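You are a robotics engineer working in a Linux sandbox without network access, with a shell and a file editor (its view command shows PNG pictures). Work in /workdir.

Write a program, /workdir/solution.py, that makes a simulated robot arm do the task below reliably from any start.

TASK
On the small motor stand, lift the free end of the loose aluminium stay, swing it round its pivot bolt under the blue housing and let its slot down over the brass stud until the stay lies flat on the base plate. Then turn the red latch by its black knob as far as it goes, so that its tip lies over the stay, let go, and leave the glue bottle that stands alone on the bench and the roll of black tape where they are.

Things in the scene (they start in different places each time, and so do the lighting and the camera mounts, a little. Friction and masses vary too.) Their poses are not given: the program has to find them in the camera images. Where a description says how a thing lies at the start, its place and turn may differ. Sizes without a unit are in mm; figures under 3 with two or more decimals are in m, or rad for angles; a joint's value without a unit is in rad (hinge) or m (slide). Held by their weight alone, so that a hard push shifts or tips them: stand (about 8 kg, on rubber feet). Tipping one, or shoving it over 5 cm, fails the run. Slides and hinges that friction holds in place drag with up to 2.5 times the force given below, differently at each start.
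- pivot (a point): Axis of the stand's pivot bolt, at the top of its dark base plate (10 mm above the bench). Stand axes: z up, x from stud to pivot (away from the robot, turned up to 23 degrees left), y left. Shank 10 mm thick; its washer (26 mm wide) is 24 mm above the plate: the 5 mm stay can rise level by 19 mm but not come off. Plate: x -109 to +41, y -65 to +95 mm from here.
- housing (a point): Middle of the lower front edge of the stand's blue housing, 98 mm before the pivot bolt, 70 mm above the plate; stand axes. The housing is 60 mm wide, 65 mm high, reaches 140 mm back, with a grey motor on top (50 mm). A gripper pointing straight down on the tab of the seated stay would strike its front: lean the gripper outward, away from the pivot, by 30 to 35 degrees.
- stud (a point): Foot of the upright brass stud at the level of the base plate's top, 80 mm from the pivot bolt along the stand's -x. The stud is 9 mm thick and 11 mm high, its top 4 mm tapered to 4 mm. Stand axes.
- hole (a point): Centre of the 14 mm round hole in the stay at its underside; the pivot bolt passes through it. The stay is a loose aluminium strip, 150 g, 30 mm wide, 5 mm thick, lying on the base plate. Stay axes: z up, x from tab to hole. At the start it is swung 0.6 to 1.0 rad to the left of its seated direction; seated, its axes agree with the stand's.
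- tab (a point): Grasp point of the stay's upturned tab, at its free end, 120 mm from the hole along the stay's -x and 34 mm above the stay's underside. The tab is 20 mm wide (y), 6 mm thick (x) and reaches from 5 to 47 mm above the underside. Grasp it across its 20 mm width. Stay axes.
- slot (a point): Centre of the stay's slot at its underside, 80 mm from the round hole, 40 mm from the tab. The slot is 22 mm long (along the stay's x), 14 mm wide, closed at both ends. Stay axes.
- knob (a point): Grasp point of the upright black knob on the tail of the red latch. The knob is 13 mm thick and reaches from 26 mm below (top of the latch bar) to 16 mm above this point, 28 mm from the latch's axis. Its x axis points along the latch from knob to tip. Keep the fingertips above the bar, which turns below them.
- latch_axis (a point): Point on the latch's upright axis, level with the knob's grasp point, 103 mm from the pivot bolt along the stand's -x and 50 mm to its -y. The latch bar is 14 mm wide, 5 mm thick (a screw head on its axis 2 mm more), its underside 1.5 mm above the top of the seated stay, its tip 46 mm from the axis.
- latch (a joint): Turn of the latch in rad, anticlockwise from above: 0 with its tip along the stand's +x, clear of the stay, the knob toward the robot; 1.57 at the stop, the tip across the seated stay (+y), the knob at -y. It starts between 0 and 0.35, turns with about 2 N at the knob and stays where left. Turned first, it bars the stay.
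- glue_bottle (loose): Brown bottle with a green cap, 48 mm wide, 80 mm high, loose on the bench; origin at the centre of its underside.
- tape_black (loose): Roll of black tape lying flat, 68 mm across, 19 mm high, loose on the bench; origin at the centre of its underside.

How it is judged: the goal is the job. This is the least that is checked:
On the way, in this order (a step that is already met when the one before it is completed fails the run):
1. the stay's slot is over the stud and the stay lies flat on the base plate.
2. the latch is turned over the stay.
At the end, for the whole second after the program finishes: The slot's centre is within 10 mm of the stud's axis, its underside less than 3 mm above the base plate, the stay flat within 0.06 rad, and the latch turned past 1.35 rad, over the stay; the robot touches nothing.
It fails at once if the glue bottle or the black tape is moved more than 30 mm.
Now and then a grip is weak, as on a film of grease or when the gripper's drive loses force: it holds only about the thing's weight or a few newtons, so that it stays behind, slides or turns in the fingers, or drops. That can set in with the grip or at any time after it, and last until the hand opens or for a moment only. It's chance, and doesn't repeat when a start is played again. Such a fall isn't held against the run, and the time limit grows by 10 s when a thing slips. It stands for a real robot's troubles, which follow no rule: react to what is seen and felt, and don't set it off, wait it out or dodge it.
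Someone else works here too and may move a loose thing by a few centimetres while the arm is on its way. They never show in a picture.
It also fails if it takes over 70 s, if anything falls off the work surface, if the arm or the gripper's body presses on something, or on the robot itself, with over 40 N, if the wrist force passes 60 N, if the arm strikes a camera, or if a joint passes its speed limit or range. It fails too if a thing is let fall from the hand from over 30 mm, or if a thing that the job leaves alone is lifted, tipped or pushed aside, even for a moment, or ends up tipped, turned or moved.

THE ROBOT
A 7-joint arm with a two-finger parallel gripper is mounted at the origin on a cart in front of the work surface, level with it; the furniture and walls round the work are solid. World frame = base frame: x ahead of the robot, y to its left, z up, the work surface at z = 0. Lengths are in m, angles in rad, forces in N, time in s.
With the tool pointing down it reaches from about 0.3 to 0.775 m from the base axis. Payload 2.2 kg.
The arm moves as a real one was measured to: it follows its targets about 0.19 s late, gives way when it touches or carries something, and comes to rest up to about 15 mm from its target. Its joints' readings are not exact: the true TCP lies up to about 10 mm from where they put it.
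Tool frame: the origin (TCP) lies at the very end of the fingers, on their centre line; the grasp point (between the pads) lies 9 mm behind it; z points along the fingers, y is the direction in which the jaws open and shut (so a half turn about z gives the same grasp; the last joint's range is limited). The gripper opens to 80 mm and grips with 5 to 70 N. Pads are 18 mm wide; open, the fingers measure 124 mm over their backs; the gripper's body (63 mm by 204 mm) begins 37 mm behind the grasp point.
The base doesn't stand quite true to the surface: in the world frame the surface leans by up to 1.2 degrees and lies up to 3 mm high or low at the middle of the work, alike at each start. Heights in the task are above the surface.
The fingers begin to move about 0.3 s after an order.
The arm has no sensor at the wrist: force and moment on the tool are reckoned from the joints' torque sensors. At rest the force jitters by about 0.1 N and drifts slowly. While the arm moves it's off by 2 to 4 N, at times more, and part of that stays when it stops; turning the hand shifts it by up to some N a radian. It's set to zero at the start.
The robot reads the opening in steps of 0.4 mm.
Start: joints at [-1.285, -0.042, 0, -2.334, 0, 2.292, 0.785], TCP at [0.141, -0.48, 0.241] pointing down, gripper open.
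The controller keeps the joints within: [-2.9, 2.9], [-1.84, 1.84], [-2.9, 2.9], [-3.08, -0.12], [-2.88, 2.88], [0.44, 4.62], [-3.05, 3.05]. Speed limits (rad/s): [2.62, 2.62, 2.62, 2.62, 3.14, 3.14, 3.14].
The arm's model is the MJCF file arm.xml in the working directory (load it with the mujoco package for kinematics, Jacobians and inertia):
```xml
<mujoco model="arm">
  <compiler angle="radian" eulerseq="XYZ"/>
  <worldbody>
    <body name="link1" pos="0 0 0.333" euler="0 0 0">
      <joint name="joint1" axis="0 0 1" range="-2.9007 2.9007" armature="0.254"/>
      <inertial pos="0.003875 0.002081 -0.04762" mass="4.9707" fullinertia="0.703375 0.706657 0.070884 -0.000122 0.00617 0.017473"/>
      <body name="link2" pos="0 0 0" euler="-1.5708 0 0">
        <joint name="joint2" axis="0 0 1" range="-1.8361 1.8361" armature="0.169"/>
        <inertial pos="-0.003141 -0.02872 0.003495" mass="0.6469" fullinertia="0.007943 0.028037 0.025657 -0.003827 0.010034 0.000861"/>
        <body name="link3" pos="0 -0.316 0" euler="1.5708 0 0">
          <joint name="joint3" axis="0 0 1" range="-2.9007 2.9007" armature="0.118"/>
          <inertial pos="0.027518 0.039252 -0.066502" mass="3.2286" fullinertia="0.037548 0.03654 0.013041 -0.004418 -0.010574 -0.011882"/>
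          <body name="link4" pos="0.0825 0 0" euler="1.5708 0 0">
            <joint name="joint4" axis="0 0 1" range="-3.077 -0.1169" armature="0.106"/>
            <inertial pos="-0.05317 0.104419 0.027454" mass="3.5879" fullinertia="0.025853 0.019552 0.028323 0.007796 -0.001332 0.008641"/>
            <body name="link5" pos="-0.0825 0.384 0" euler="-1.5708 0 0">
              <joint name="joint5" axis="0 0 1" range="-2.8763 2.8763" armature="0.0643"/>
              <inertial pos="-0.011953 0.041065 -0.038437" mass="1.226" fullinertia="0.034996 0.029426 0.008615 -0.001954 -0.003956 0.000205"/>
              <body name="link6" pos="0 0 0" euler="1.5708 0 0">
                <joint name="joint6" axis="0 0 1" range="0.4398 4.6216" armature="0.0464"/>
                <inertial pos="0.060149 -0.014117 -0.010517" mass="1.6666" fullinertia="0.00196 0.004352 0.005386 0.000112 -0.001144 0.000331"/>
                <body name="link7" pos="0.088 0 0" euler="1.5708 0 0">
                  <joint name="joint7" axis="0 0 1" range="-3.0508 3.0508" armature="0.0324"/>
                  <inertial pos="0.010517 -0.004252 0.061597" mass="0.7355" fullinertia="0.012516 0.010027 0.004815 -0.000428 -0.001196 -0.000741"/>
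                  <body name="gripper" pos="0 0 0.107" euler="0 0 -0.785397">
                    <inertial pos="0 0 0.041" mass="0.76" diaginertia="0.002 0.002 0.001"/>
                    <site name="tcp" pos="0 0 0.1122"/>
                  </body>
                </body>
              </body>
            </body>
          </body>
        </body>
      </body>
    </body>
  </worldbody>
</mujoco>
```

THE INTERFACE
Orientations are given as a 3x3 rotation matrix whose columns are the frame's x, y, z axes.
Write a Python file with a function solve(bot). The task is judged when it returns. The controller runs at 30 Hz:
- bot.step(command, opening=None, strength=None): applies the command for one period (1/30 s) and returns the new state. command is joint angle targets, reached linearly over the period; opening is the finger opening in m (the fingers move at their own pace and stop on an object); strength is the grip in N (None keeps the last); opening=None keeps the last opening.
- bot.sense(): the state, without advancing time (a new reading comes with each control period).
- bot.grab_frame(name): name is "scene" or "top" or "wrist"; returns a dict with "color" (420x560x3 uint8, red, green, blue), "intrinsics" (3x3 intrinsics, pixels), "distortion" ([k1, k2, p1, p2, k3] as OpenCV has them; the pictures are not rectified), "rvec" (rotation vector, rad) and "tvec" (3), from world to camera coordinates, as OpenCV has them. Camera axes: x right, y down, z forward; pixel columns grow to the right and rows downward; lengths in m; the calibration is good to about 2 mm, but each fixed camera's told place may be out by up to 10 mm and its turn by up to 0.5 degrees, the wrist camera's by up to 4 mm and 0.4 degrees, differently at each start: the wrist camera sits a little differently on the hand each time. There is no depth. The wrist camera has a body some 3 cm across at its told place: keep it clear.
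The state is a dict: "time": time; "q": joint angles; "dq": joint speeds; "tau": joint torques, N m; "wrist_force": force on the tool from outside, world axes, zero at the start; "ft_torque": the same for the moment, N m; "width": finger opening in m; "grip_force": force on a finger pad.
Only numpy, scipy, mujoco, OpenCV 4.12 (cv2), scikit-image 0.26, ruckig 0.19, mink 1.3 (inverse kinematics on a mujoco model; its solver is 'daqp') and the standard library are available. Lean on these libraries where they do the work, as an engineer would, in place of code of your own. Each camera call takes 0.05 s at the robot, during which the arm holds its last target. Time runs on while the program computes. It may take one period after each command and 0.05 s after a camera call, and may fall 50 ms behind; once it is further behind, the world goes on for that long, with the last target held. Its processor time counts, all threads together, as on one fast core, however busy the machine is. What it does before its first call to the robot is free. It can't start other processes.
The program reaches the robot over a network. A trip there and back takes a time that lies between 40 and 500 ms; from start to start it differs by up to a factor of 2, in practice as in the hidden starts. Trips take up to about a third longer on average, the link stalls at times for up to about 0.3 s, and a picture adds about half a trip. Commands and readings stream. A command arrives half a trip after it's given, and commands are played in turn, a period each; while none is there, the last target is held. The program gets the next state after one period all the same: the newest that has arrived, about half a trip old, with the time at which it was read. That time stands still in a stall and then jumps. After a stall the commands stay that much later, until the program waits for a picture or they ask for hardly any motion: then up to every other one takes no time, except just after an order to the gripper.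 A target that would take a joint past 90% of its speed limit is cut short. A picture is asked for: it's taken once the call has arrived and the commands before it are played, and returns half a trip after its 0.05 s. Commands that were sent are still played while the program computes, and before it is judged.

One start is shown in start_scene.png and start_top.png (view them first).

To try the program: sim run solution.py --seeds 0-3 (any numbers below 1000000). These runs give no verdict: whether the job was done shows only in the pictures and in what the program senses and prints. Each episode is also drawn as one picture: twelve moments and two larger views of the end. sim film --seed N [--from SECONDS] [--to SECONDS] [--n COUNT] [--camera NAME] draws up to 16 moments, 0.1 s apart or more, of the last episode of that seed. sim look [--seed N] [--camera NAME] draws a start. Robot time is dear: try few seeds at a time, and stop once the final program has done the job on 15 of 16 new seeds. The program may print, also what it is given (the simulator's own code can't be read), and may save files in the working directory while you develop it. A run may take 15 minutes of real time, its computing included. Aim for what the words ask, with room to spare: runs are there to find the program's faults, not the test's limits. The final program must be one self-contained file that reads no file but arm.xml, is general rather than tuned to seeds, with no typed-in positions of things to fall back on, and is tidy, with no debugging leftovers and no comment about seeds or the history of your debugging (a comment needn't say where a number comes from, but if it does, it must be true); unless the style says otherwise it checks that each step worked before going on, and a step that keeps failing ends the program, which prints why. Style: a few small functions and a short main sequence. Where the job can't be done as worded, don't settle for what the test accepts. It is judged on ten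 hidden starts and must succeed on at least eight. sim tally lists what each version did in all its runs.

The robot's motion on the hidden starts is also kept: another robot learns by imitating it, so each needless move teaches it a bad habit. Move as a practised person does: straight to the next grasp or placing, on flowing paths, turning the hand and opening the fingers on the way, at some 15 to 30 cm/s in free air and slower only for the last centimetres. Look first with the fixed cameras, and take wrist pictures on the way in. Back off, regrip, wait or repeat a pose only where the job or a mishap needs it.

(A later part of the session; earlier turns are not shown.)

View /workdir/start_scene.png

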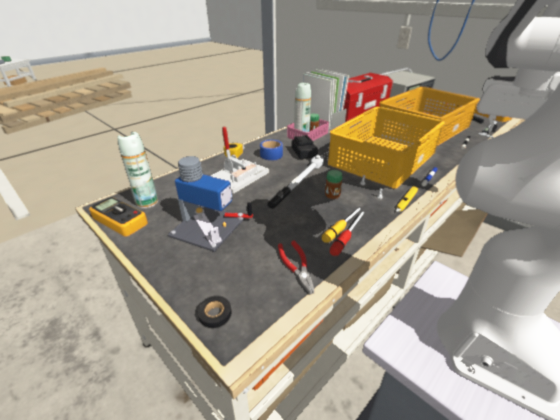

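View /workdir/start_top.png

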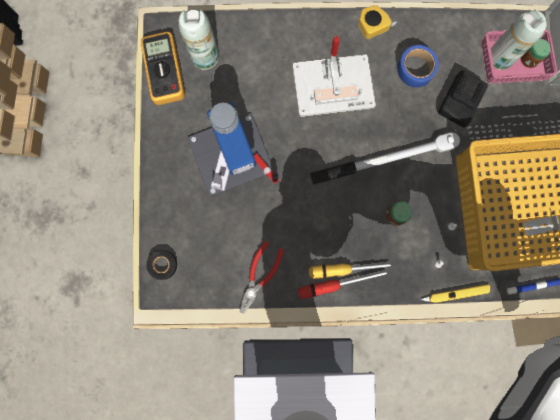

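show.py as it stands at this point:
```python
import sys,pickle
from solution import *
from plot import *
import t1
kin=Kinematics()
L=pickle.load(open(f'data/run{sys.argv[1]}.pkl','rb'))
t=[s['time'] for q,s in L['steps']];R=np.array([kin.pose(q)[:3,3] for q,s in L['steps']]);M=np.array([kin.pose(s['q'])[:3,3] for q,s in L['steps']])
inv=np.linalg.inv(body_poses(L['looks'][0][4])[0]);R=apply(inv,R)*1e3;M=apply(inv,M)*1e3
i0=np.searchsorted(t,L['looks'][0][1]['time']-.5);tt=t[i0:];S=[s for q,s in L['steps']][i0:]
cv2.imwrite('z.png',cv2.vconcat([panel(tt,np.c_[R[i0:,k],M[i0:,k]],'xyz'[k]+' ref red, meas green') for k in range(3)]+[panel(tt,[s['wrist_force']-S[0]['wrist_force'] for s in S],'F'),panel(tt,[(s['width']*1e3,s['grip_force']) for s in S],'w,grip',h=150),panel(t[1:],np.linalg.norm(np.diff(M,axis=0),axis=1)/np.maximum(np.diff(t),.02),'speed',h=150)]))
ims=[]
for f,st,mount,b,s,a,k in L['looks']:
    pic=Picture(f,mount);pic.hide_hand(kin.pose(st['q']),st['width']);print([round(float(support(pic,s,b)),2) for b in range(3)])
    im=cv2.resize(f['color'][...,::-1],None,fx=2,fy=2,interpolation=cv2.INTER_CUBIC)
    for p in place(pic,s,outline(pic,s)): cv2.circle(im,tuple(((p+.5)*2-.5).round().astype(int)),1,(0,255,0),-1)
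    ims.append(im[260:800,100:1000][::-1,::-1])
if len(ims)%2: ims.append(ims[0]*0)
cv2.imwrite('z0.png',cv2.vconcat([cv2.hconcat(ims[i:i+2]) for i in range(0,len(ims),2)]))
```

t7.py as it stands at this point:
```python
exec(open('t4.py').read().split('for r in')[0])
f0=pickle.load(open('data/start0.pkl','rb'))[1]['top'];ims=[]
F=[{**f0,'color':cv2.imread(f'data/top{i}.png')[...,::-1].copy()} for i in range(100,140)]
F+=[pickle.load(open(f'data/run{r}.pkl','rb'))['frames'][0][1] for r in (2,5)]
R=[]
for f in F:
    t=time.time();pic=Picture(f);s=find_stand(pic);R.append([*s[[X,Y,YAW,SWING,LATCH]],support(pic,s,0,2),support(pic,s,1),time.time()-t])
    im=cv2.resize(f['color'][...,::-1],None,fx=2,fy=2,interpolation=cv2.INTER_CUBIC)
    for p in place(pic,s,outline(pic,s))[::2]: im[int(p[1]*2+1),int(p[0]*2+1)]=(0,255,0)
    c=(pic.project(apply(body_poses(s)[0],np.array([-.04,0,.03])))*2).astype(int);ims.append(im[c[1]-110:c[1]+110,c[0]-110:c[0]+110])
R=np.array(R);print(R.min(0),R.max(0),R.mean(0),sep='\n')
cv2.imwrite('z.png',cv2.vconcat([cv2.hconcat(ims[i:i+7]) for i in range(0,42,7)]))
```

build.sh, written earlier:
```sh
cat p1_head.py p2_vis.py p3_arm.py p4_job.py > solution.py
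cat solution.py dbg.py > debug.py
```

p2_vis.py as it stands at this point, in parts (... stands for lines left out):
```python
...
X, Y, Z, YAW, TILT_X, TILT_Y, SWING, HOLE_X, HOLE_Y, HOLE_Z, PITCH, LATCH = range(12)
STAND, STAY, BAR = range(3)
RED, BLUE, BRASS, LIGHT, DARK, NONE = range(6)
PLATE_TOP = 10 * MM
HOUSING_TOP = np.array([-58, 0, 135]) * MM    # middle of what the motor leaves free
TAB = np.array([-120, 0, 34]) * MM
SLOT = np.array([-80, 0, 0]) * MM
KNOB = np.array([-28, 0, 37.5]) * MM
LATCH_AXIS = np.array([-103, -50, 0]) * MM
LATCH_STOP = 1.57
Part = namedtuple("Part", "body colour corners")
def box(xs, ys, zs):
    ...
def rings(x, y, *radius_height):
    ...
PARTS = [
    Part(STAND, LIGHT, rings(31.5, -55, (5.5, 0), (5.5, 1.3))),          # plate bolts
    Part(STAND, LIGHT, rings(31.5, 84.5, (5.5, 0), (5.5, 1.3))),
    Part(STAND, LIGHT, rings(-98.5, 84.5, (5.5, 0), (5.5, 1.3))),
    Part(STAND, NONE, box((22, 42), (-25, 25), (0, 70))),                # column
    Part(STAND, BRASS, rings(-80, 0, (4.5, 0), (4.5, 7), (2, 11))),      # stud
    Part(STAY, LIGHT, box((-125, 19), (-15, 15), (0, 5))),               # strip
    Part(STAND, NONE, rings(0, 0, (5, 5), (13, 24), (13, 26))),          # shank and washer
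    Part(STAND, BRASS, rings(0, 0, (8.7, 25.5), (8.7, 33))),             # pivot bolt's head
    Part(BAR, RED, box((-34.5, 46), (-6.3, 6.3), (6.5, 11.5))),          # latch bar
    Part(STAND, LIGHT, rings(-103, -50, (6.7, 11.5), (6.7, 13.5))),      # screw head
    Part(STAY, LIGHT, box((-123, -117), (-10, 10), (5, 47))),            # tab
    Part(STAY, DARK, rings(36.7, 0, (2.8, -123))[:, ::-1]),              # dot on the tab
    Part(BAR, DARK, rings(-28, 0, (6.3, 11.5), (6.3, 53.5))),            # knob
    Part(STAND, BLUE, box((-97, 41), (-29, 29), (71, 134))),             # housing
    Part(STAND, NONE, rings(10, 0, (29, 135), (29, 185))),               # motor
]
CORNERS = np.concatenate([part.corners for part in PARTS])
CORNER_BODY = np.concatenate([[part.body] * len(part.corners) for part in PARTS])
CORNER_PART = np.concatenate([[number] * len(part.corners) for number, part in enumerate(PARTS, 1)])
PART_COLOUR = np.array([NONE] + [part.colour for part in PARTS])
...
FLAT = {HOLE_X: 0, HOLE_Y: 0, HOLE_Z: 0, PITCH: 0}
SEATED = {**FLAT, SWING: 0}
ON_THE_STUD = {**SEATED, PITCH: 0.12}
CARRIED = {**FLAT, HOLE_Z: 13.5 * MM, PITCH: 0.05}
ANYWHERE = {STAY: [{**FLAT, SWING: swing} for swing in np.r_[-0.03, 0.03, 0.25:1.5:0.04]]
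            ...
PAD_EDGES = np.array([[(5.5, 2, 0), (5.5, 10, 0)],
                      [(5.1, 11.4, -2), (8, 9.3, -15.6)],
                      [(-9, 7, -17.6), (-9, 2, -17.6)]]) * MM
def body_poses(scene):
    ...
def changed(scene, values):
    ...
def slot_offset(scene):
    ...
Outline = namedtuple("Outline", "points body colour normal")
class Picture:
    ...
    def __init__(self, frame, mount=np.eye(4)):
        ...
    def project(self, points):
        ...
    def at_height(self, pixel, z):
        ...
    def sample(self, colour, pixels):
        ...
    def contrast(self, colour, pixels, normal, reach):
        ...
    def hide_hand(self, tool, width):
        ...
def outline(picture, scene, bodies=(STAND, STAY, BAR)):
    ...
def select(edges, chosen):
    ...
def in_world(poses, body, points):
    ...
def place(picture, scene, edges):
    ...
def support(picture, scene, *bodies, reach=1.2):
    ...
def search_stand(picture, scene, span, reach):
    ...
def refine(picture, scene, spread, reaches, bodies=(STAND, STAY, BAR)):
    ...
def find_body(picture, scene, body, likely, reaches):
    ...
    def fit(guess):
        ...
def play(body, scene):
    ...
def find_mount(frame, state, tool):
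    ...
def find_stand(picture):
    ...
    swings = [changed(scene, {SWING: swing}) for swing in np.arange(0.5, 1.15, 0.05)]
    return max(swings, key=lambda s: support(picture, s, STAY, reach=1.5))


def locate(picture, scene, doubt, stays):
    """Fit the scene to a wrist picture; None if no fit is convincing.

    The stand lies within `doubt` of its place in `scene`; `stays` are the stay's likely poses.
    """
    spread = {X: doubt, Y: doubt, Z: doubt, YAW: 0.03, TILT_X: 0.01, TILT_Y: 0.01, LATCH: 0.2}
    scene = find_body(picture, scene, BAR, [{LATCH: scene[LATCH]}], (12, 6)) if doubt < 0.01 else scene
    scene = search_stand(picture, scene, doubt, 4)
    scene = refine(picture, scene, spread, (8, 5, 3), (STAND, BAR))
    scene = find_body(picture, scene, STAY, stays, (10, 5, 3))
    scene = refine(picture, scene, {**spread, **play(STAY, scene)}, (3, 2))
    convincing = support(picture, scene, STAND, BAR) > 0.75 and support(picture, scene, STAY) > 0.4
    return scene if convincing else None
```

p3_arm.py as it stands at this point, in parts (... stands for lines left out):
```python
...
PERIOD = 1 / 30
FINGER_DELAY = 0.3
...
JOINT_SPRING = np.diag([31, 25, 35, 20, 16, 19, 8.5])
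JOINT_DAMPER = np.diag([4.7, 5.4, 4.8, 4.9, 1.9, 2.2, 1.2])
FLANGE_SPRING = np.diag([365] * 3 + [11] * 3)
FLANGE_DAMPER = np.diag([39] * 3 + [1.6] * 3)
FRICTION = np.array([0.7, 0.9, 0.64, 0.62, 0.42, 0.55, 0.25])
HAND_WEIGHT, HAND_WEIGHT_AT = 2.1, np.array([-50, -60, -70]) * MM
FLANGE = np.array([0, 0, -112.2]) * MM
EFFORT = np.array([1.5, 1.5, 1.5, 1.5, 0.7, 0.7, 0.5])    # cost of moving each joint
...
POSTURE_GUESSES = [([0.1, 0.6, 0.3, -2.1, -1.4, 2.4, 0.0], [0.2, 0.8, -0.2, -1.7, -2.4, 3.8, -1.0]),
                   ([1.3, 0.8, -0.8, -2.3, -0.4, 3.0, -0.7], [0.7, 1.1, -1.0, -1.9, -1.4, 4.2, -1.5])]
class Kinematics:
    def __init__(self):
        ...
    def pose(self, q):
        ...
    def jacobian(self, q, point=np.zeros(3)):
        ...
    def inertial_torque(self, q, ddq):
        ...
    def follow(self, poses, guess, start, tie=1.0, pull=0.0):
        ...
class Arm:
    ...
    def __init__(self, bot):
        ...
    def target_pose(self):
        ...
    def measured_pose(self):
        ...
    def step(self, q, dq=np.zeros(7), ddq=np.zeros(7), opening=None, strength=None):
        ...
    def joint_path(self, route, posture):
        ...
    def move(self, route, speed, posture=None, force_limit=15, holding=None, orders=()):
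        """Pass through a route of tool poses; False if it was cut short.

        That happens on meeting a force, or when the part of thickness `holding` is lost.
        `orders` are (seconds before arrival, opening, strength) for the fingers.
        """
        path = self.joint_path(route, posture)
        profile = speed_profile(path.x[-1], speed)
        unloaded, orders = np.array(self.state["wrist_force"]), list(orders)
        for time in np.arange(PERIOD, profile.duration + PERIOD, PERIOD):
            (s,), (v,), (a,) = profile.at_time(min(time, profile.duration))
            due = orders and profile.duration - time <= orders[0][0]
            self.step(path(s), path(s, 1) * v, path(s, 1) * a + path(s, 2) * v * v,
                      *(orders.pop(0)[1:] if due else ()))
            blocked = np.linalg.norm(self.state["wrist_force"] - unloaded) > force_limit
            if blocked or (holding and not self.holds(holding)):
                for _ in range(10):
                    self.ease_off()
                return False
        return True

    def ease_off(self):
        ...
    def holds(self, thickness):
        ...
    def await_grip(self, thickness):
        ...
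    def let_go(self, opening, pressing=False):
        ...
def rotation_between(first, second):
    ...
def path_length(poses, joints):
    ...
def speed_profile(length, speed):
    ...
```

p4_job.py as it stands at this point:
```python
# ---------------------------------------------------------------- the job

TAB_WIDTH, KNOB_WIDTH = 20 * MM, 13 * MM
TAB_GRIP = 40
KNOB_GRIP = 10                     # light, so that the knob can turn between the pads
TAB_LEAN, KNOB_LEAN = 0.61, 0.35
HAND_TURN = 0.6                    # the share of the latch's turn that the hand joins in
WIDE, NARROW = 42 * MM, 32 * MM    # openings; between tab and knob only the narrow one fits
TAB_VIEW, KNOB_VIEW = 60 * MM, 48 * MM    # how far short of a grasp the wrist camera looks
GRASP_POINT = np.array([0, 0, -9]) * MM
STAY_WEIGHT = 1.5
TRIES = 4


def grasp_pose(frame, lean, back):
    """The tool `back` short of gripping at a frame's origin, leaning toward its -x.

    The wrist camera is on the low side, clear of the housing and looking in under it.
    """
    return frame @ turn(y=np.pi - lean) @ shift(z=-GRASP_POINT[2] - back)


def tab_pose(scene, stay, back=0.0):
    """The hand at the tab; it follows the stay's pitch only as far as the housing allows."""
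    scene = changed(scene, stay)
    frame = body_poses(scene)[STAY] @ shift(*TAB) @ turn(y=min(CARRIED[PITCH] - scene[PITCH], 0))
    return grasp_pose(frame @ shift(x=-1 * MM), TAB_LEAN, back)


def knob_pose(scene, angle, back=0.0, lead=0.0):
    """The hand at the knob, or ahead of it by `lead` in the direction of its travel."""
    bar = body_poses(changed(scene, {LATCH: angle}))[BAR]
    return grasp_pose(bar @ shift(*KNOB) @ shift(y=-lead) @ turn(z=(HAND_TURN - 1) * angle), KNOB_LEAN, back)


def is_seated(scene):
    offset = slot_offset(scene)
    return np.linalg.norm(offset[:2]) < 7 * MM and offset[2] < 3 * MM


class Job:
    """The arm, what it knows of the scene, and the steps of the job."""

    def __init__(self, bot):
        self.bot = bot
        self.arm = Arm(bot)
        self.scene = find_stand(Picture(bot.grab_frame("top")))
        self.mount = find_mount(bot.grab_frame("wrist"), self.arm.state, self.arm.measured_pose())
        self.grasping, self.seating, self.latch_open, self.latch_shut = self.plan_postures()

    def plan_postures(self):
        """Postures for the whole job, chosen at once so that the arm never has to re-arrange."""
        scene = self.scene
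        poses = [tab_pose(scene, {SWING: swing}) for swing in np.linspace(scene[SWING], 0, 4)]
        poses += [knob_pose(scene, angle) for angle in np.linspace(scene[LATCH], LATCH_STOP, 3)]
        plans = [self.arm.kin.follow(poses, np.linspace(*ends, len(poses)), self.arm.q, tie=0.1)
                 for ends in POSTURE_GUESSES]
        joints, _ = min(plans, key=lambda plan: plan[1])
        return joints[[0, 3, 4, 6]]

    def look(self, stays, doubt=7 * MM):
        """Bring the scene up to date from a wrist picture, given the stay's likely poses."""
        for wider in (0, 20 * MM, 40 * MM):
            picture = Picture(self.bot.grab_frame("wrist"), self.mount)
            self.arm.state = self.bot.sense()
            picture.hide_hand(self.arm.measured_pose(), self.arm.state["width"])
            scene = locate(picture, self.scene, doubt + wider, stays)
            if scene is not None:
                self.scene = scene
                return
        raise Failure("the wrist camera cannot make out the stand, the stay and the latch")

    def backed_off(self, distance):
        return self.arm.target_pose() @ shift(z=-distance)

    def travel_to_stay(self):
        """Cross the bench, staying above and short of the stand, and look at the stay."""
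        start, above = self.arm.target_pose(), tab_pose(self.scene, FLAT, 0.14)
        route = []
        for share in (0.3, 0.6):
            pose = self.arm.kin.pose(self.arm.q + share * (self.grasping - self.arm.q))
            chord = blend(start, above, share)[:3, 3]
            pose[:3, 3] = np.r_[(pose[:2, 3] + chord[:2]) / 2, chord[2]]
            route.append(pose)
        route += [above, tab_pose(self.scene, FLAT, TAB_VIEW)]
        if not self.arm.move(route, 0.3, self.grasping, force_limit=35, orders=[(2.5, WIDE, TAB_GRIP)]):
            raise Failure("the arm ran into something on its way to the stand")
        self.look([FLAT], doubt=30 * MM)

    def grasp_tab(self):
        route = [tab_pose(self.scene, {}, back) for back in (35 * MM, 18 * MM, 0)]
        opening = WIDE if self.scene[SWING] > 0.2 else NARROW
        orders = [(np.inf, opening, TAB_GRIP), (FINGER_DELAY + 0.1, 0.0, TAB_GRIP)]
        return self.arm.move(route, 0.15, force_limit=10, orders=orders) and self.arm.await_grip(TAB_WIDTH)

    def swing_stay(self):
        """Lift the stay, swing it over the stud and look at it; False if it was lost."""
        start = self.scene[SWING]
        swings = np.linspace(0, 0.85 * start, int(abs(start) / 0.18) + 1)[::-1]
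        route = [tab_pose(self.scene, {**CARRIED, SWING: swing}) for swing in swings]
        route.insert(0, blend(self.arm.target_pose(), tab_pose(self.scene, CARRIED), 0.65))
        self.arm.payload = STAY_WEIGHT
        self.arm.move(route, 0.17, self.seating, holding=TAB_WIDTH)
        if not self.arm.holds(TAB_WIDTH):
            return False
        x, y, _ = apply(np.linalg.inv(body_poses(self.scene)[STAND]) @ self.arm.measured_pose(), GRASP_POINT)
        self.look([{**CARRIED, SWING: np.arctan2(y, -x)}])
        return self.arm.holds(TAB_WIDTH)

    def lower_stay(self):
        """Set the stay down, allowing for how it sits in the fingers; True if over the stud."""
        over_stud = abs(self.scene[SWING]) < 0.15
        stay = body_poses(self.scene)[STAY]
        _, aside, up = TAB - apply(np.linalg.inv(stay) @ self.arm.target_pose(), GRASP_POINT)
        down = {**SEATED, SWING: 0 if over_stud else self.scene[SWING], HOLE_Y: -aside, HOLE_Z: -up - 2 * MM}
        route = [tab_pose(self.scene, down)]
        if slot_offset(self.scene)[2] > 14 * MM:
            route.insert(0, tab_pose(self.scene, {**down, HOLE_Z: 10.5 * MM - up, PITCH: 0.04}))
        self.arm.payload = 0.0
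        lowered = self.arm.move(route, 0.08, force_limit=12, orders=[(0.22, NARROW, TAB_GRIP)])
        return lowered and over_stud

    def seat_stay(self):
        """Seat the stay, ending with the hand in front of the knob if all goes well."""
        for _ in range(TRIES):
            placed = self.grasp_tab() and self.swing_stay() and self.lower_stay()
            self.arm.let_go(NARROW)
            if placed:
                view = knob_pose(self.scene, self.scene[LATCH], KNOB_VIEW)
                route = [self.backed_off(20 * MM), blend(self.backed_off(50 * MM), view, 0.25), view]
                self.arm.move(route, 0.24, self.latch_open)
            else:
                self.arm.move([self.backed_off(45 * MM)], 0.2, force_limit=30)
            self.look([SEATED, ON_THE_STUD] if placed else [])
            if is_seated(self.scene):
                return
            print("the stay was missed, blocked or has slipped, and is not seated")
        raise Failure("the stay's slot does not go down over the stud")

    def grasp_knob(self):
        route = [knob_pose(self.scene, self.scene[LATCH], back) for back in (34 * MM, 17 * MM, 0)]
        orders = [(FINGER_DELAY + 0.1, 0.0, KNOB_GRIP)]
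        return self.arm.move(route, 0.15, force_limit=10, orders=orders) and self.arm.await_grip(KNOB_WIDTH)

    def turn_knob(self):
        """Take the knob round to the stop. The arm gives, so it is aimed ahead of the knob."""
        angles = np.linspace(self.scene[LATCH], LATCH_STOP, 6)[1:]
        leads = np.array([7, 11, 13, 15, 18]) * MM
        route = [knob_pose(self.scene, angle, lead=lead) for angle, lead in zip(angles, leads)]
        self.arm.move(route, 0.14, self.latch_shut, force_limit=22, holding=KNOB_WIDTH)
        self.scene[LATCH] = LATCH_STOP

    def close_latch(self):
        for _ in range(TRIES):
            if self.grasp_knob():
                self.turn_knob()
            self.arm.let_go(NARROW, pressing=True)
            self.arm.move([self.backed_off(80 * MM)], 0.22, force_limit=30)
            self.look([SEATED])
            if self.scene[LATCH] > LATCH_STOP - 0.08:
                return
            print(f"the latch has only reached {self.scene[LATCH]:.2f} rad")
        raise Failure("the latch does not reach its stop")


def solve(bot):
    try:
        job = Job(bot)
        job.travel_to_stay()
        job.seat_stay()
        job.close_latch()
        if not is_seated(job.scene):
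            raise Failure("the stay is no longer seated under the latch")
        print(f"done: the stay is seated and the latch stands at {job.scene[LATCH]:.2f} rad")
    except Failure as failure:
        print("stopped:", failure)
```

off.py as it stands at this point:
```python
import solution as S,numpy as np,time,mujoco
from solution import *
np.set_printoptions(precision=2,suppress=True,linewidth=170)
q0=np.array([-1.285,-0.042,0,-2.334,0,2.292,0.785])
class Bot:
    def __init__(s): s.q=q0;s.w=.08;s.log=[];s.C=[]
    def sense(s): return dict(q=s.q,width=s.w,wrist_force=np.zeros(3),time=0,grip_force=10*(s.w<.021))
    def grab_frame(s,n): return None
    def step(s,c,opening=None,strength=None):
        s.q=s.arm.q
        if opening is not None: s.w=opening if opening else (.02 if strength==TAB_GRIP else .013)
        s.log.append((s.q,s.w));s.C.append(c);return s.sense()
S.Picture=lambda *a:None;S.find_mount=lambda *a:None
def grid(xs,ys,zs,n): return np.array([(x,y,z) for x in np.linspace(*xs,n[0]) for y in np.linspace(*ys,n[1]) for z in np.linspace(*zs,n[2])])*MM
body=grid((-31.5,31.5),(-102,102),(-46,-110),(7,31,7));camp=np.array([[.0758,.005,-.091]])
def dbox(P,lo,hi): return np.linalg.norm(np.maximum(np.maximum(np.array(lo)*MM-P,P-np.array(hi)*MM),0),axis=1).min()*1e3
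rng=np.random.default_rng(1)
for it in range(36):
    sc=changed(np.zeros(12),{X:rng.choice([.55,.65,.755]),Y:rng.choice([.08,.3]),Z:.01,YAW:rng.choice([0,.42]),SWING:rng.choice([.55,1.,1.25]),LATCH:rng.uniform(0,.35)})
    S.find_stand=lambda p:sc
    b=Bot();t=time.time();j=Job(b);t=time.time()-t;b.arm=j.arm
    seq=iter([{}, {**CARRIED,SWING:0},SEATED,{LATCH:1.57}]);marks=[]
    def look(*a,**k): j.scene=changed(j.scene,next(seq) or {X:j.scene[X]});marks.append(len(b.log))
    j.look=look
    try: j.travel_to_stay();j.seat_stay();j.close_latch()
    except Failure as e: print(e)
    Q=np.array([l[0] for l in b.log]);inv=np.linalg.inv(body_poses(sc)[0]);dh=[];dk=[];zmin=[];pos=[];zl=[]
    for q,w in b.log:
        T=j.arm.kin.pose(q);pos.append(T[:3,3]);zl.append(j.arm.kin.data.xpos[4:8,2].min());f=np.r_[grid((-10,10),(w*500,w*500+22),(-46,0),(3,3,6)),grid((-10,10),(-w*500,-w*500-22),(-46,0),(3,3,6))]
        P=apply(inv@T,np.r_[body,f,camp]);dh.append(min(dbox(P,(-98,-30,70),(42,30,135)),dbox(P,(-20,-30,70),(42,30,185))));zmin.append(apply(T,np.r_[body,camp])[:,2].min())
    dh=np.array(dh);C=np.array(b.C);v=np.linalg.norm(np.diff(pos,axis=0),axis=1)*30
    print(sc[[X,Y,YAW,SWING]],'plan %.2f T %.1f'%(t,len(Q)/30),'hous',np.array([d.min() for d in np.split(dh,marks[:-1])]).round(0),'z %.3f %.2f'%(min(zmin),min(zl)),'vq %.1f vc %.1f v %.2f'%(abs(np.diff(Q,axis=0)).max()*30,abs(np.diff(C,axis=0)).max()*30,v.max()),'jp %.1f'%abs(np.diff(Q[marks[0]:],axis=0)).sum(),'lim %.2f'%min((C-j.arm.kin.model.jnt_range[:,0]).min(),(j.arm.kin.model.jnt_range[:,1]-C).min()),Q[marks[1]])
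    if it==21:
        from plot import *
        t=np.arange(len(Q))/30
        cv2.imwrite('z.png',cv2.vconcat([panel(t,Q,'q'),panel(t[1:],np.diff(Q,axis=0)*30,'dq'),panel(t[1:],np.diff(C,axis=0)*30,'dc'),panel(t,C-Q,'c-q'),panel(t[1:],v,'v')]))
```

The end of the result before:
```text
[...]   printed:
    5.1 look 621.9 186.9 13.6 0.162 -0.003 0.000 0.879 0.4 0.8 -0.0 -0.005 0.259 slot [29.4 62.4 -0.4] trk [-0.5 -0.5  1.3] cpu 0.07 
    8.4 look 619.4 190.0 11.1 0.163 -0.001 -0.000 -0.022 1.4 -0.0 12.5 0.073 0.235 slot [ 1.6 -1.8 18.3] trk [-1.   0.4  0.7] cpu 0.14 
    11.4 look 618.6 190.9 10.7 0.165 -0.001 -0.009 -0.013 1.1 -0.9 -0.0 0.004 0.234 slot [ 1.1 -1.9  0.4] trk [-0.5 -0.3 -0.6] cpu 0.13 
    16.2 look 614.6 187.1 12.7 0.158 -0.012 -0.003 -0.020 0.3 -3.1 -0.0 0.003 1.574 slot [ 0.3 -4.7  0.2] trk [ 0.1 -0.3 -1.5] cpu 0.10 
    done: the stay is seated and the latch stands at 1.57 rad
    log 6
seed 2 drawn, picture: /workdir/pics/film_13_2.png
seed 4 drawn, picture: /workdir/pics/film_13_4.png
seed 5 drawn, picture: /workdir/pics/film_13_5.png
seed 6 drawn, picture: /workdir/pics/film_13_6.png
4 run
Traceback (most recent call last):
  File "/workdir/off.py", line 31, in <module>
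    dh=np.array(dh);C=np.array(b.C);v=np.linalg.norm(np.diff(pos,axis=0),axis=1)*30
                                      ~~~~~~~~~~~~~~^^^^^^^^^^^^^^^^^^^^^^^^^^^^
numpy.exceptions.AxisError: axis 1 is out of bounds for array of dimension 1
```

```bash
cd /workdir; python show.py 9; cp z.png z1.png; cp z0.png z2.png; python show.py 8
```

View /workdir/z0.png

View /workdir/z1.png

View /workdir/z2.png

```text
[0.99, 0.92, 0.99]
[0.96, 0.81, 0.99]
[0.93, 0.87, 0.97]
[0.95, 0.81, 0.98]
[0.95, 0.75, 0.87]
[0.99, 0.92, 0.99]
[0.97, 0.74, 0.99]
[0.94, 0.79, 1.0]
[0.95, 0.51, 0.95]
```

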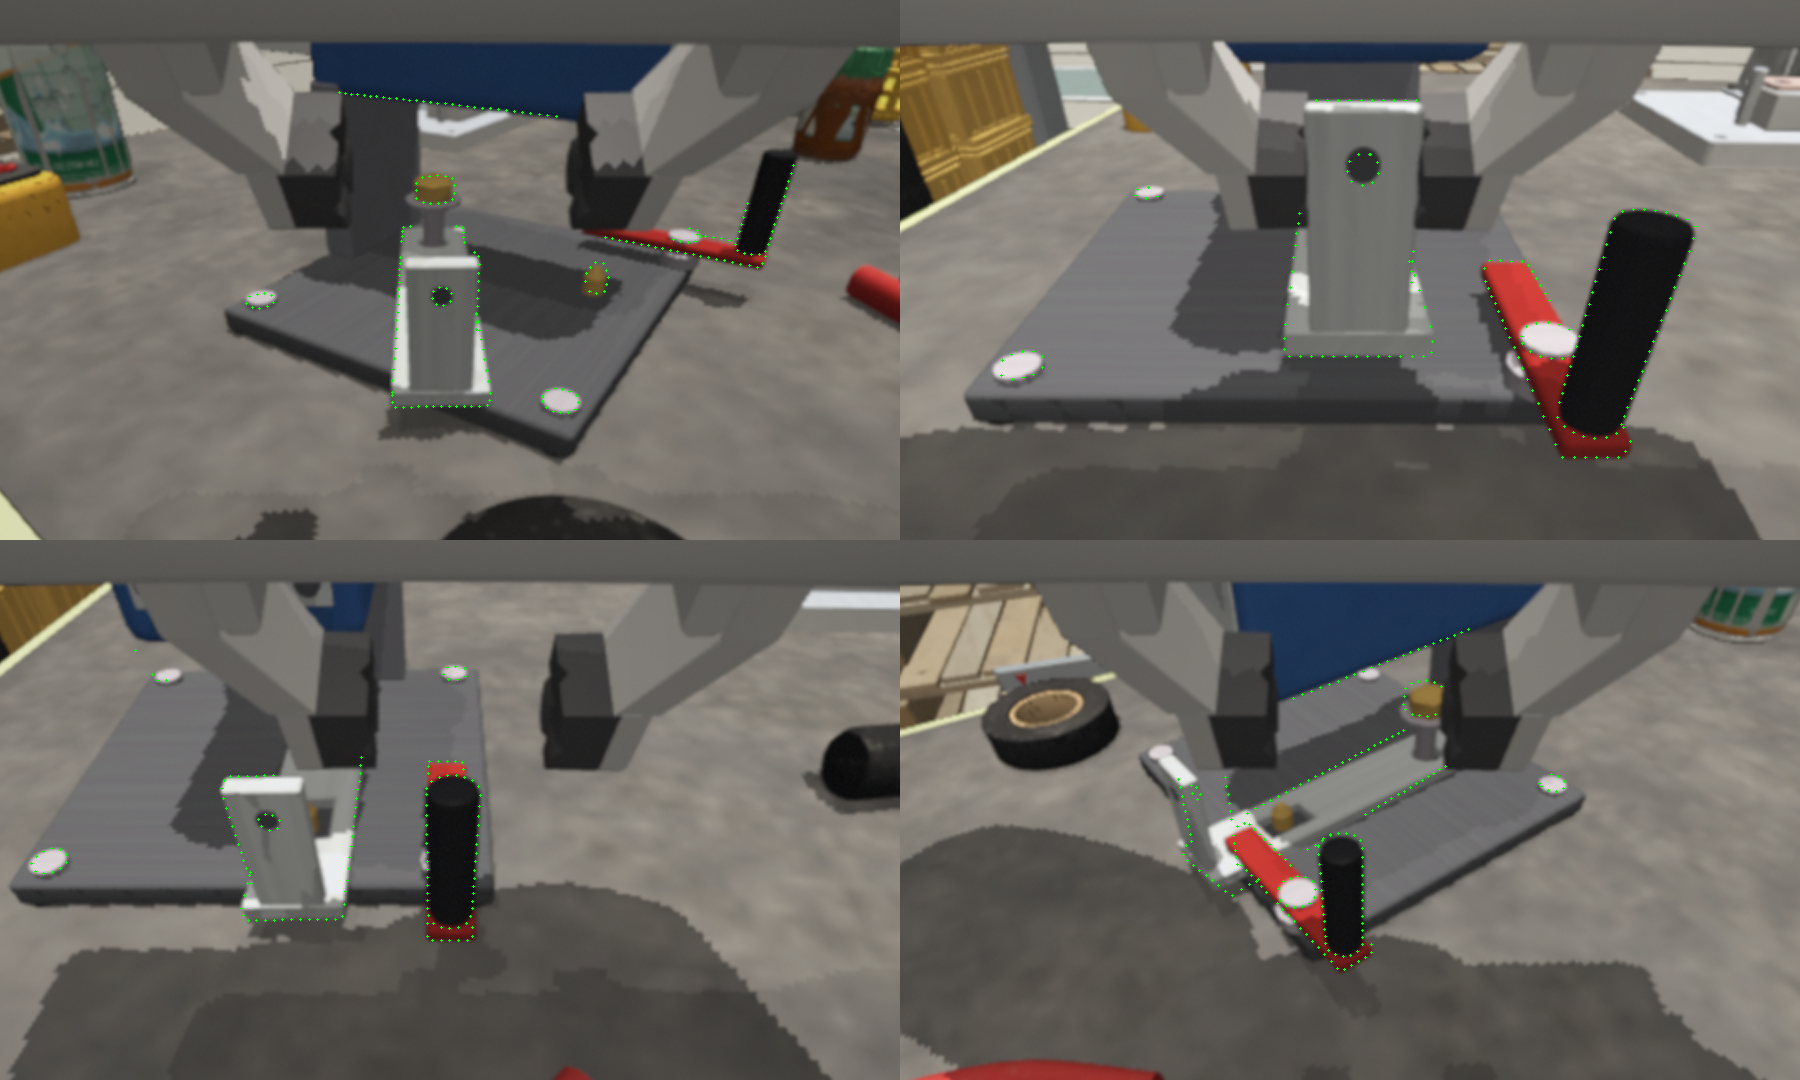

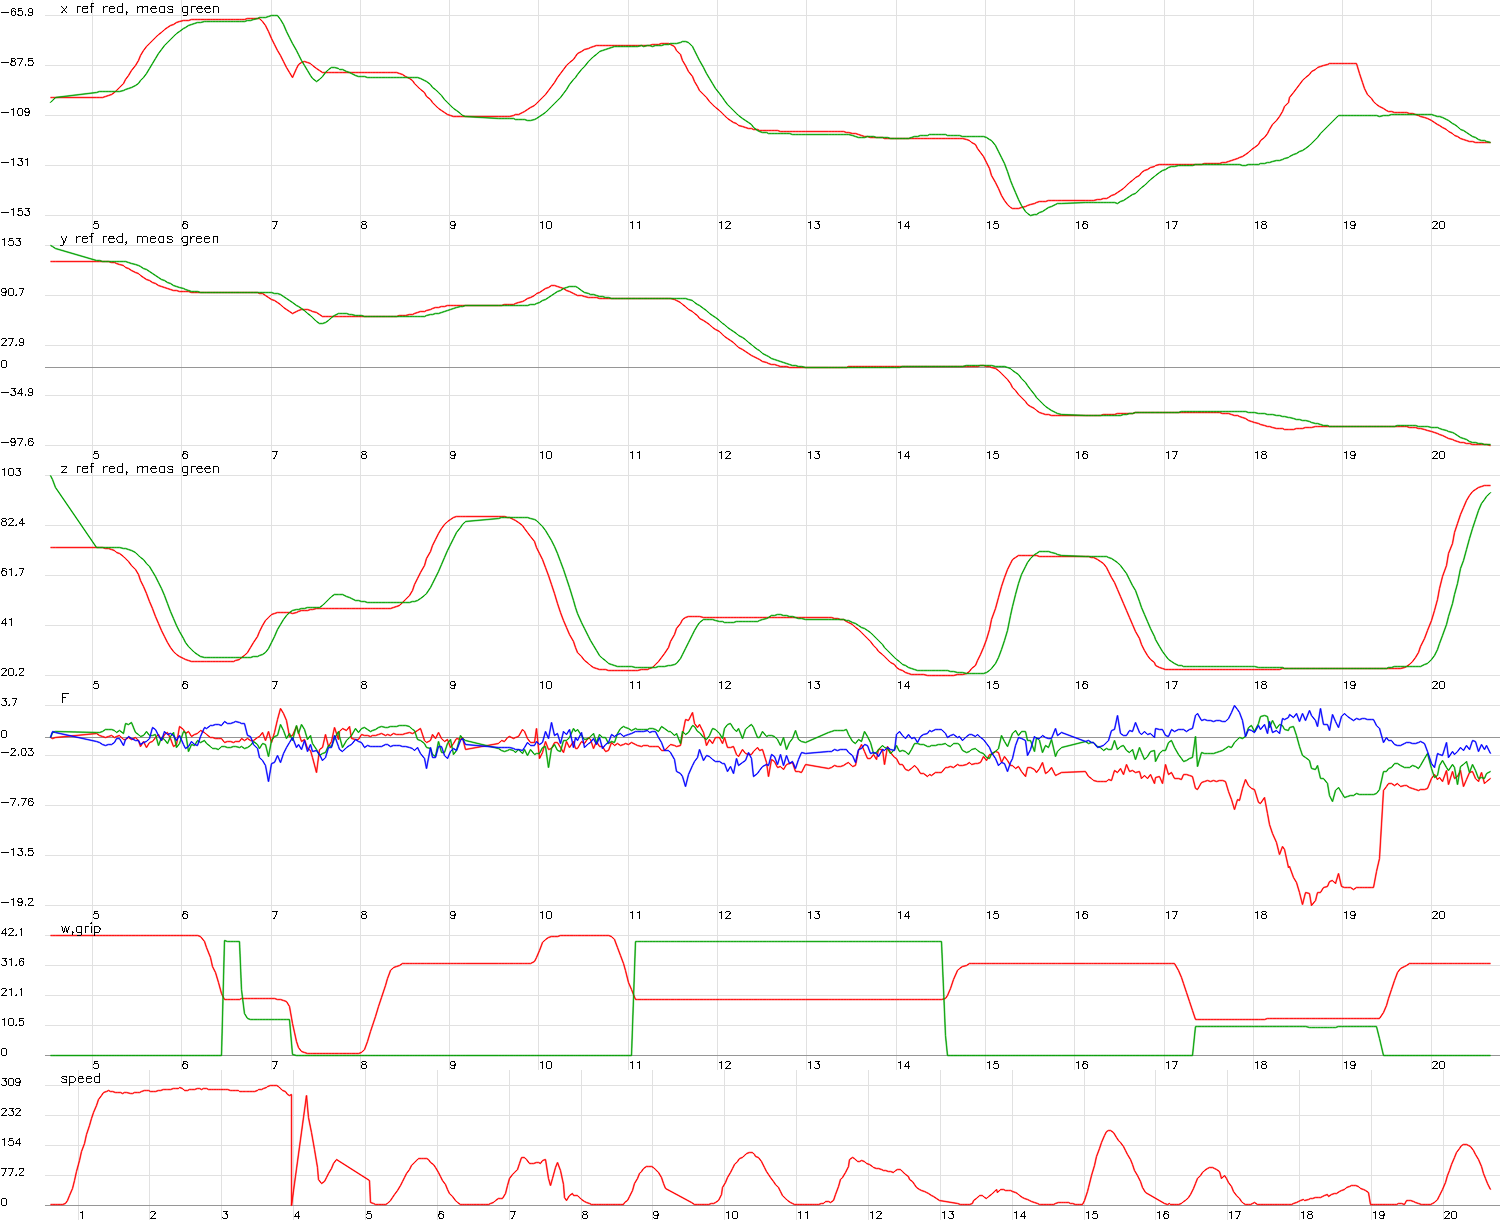

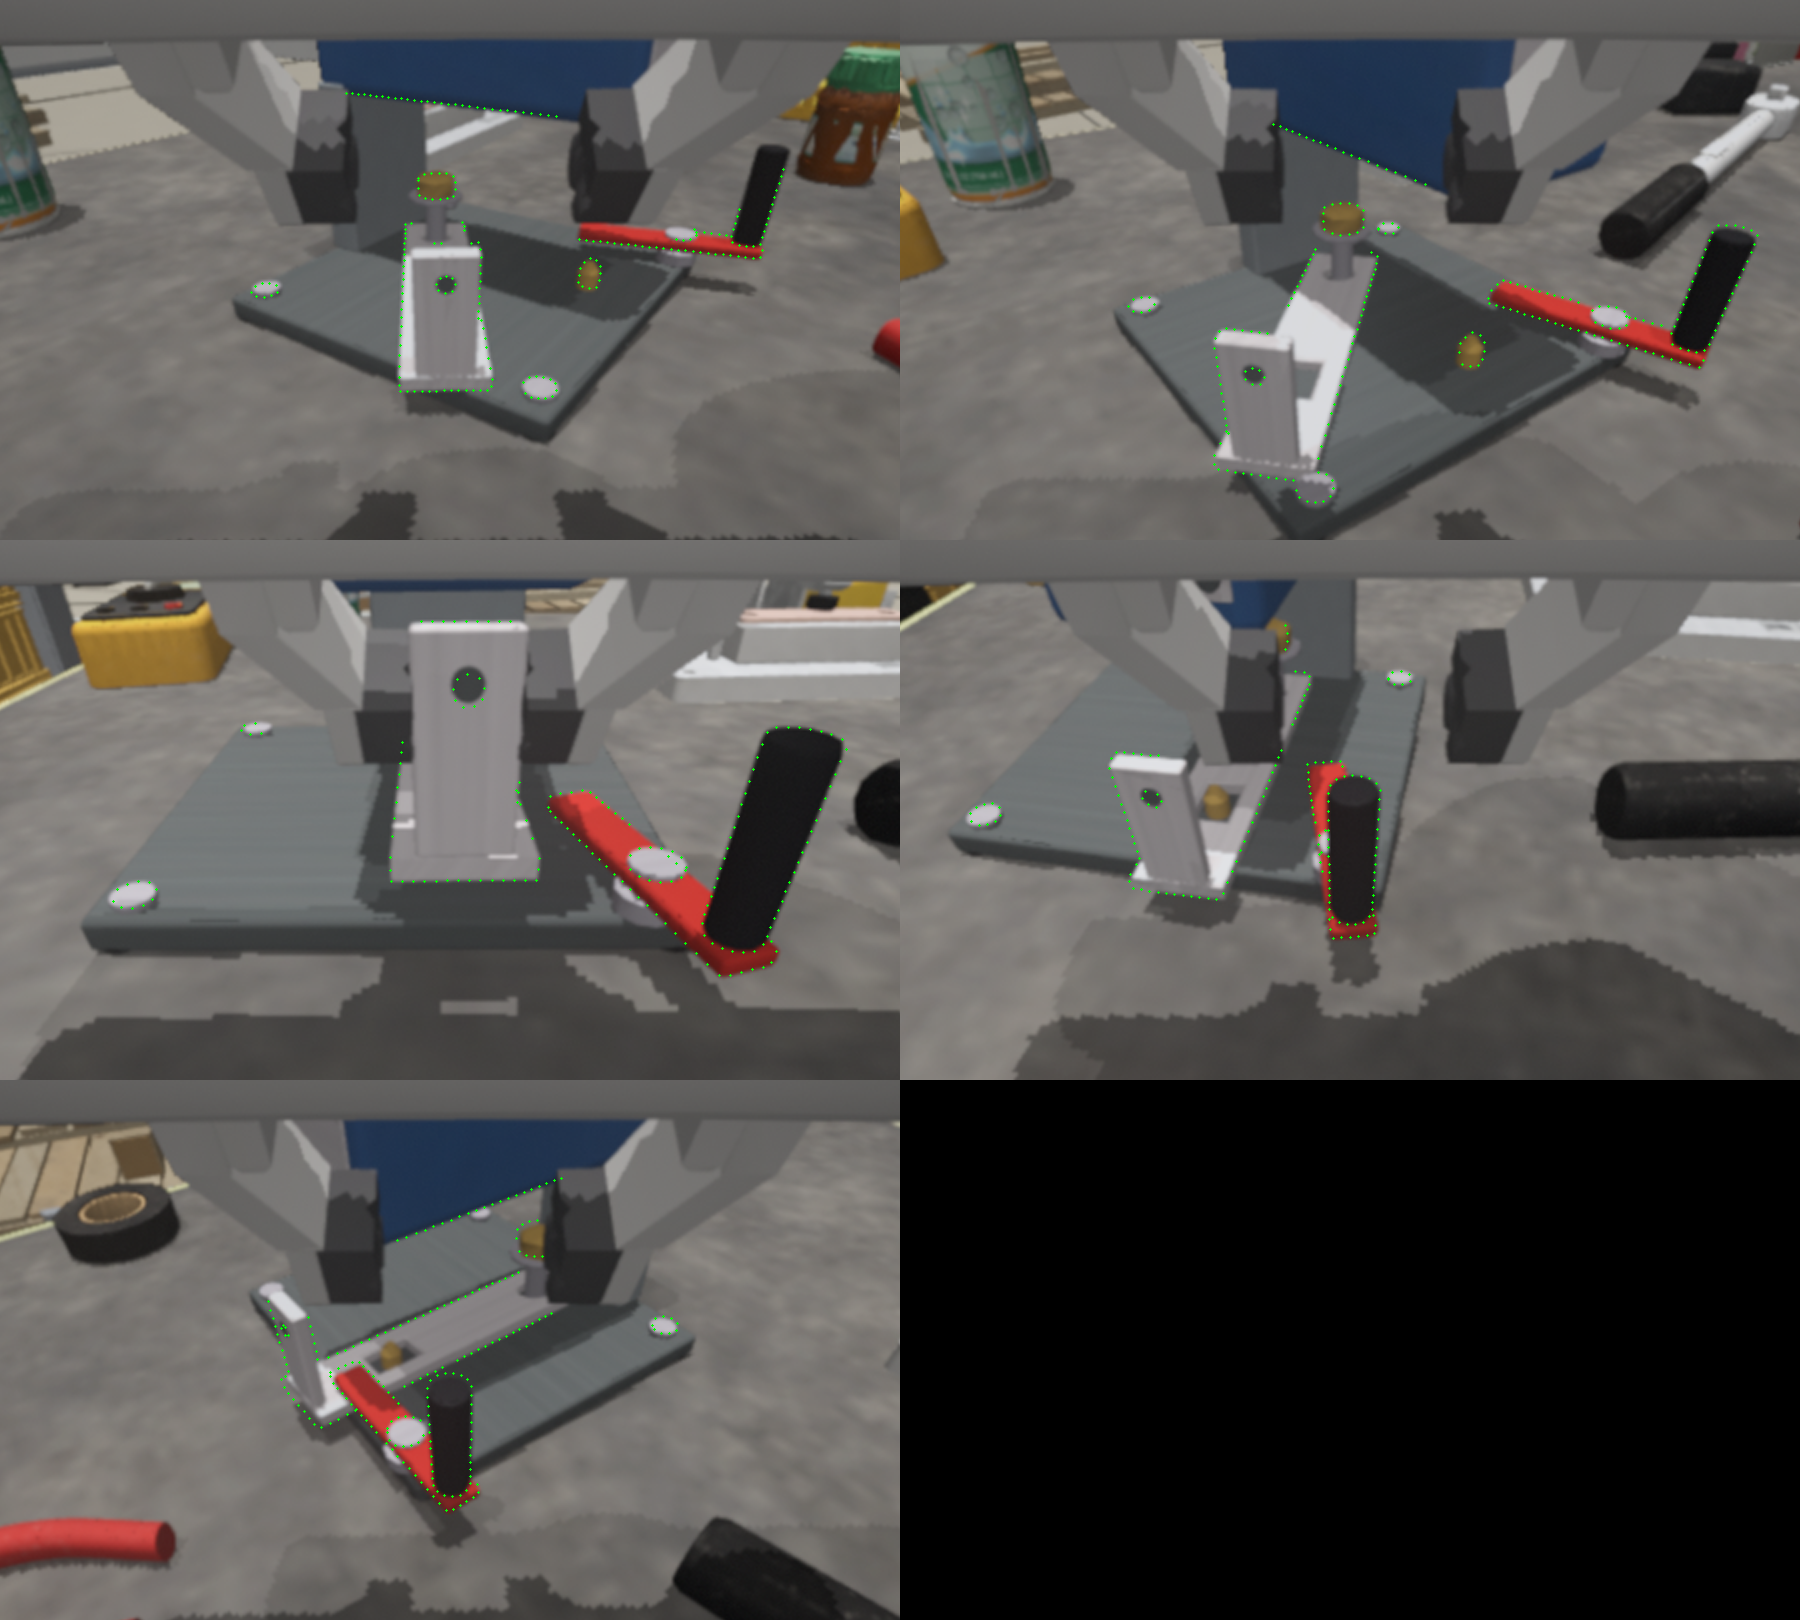

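```bash
cd /workdir; python - <<'E'
s=open('p2_vis.py').read()
a=s.index('    The stand lies within `doubt`')
s=s[:a]+'''    The stand lies within `doubt` of its place in `scene`. `stays` lists the stay's likely
    poses; with None the stay is taken to be where it was.
    """
    spread = {X: doubt, Y: doubt, Z: doubt, YAW: 0.03, TILT_X: 0.01, TILT_Y: 0.01, LATCH: 0.2}
    if doubt < 10 * MM:
        scene = find_body(picture, scene, BAR, [{}], (12, 6))
    scene = search_stand(picture, scene, doubt, 4)
    scene = refine(picture, scene, spread, (8, 5, 3), (STAND, BAR))
    if stays is not None:
        scene = find_body(picture, scene, STAY, stays, (10, 5, 3))
        scene = refine(picture, scene, {**spread, **play(STAY, scene)}, (3, 2))
        if support(picture, scene, STAY) < 0.4:
            return None
    return scene if support(picture, scene, STAND, BAR) > 0.7 else None


'''
open('p2_vis.py','w').write(s)
s=open('p3_arm.py').read()
s=s.replace('''            blocked = np.linalg.norm(self.state["wrist_force"] - unloaded) > force_limit
            if blocked or (holding and not self.holds(holding)):
''','''            if holding and not self.holds(holding):
                return False
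            if np.linalg.norm(self.state["wrist_force"] - unloaded) > force_limit:
''')
open('p3_arm.py','w').write(s)
s=open('p4_job.py').read()
s=s.replace("self.look([SEATED])","self.look()").replace("def look(self, stays, doubt","def look(self, stays=None, doubt").replace('''        if not is_seated(job.scene):
            raise Failure("the stay is no longer seated under the latch")
''','')
open('p4_job.py','w').write(s)
s=open('t7.py').read()+"\nnp.save('data/stands.npy',R)\n";open('t7.py','w').write(s)
s=open('off.py').read()
s=s.replace("for it in range(36):","RR=np.load('data/stands.npy');RR=RR[np.argsort(-np.hypot(RR[:,0],RR[:,1]))]\nfor it in list(range(12))+[-3,-2,-1]:").replace("    S.find_stand=","    sc[[X,Y,YAW,SWING,LATCH]]=RR[it,:5]\n    S.find_stand=").replace("as e: print(e)","as e: print(e,sc,marks);continue").replace("Q[marks[1]])","Q[marks[1]],Q[:,3].max())")
open('off.py','w').write(s)
E
sh build.sh; python t7.py >/dev/null;OMP_NUM_THREADS=1 python off.py
```

```text
[0.71 0.24 0.2  0.65] plan 0.05 T 13.8 hous [46. 10. 14. 15.] z 0.054 0.21 vq 1.2 vc 1.7 v 0.31 jp 10.0 lim 0.28 [ 0.32  0.66 -0.11 -1.92 -1.77  3.18 -0.52] -0.8622410309990652
[0.74 0.09 0.07 0.65] plan 0.05 T 13.4 hous [46. 10. 14. 15.] z 0.054 0.19 vq 1.5 vc 1.8 v 0.31 jp 11.5 lim 0.24 [ 0.57  0.78 -0.66 -2.01 -1.23  3.54 -0.91] -0.7874268853355918
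[0.73 0.15 0.17 0.95] plan 0.05 T 13.9 hous [64. 10. 14. 15.] z 0.054 0.19 vq 1.5 vc 1.9 v 0.31 jp 11.9 lim 0.25 [ 0.66  0.78 -0.67 -2.03 -1.2   3.56 -0.95] -0.8114883476816638
[0.69 0.24 0.02 0.65] plan 0.05 T 13.7 hous [46. 10. 14. 14.] z 0.054 0.21 vq 1.2 vc 1.7 v 0.31 jp 9.4 lim 0.53 [ 0.58  0.63 -0.31 -2.01 -1.56  3.13 -0.43] -1.3700213264439531
[0.71 0.14 0.13 0.9 ] plan 0.05 T 13.6 hous [60. 10. 14. 14.] z 0.054 0.20 vq 1.5 vc 1.9 v 0.31 jp 11.1 lim 0.26 [ 0.75  0.79 -0.76 -2.1  -1.12  3.6  -0.97] -1.1007703358678929
[0.69 0.21 0.11 1.  ] plan 0.05 T 13.8 hous [65. 10. 14. 14.] z 0.054 0.21 vq 1.2 vc 1.6 v 0.31 jp 10.0 lim 0.35 [ 0.23  0.6  -0.03 -2.   -1.93  3.1  -0.34] -1.2355042436945713
[0.71 0.14 0.21 0.9 ] plan 0.05 T 13.5 hous [60. 10. 14. 14.] z 0.054 0.19 vq 1.4 vc 2.0 v 0.31 jp 11.1 lim 0.25 [ 0.75  0.83 -0.81 -2.1  -1.14  3.7  -1.01] -1.0005784199613297
[0.66 0.29 0.42 0.65] plan 0.05 T 13.3 hous [46. 10. 14. 14.] z 0.054 0.20 vq 1.4 vc 2.3 v 0.31 jp 10.2 lim 0.25 [ 1.    0.83 -0.82 -2.11 -1.13  3.7  -0.99] -1.0543176511286356
[0.71 0.12 0.28 0.8 ] plan 0.05 T 13.3 hous [53. 10. 14. 15.] z 0.054 0.19 vq 1.4 vc 1.6 v 0.31 jp 11.4 lim 0.21 [ 0.69  0.88 -0.84 -2.06 -1.19  3.8  -1.05] -0.6943555462411898
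[0.7  0.16 0.18 0.7 ] plan 0.05 T 13.3 hous [48. 10. 14. 14.] z 0.054 0.20 vq 1.4 vc 1.8 v 0.31 jp 10.5 lim 0.26 [ 0.83  0.82 -0.81 -2.13 -1.11  3.66 -0.97] -1.1442627730792296
[0.7  0.13 0.24 0.8 ] plan 0.05 T 13.2 hous [53. 10. 14. 14.] z 0.054 0.19 vq 1.4 vc 1.6 v 0.31 jp 10.6 lim 0.24 [ 0.75  0.86 -0.85 -2.11 -1.14  3.77 -1.04] -0.9742426369986211
[0.7  0.15 0.25 0.65] plan 0.05 T 13.0 hous [46. 10. 14. 14.] z 0.054 0.19 vq 1.4 vc 2.3 v 0.31 jp 10.1 lim 0.25 [ 0.82  0.86 -0.86 -2.13 -1.12  3.76 -1.02] -1.0757436074858127
[0.59 0.24 0.01 0.9 ] plan 0.05 T 13.6 hous [43. 10. 14. 14.] z 0.054 0.21 vq 1.6 vc 2.1 v 0.31 jp 11.0 lim 0.55 [ 0.08  0.44  0.32 -2.3  -1.97  2.81 -0.13] -1.8606472214494814
[0.6  0.18 0.16 0.75] plan 0.09 T 13.0 hous [50. 10. 14. 14.] z 0.054 0.21 vq 1.1 vc 1.5 v 0.31 jp 8.9 lim 0.27 [ 0.05  0.43  0.17 -2.26 -2.45  3.    0.1 ] -1.7443061166422442
[0.57 0.2  0.23 0.95] plan 0.03 T 13.5 hous [58. 10. 14. 14.] z 0.054 0.21 vq 1.3 vc 1.8 v 0.31 jp 10.0 lim 0.26 [ 0.02  0.39  0.25 -2.34 -2.53  2.97  0.15] -1.8407278058191372
```

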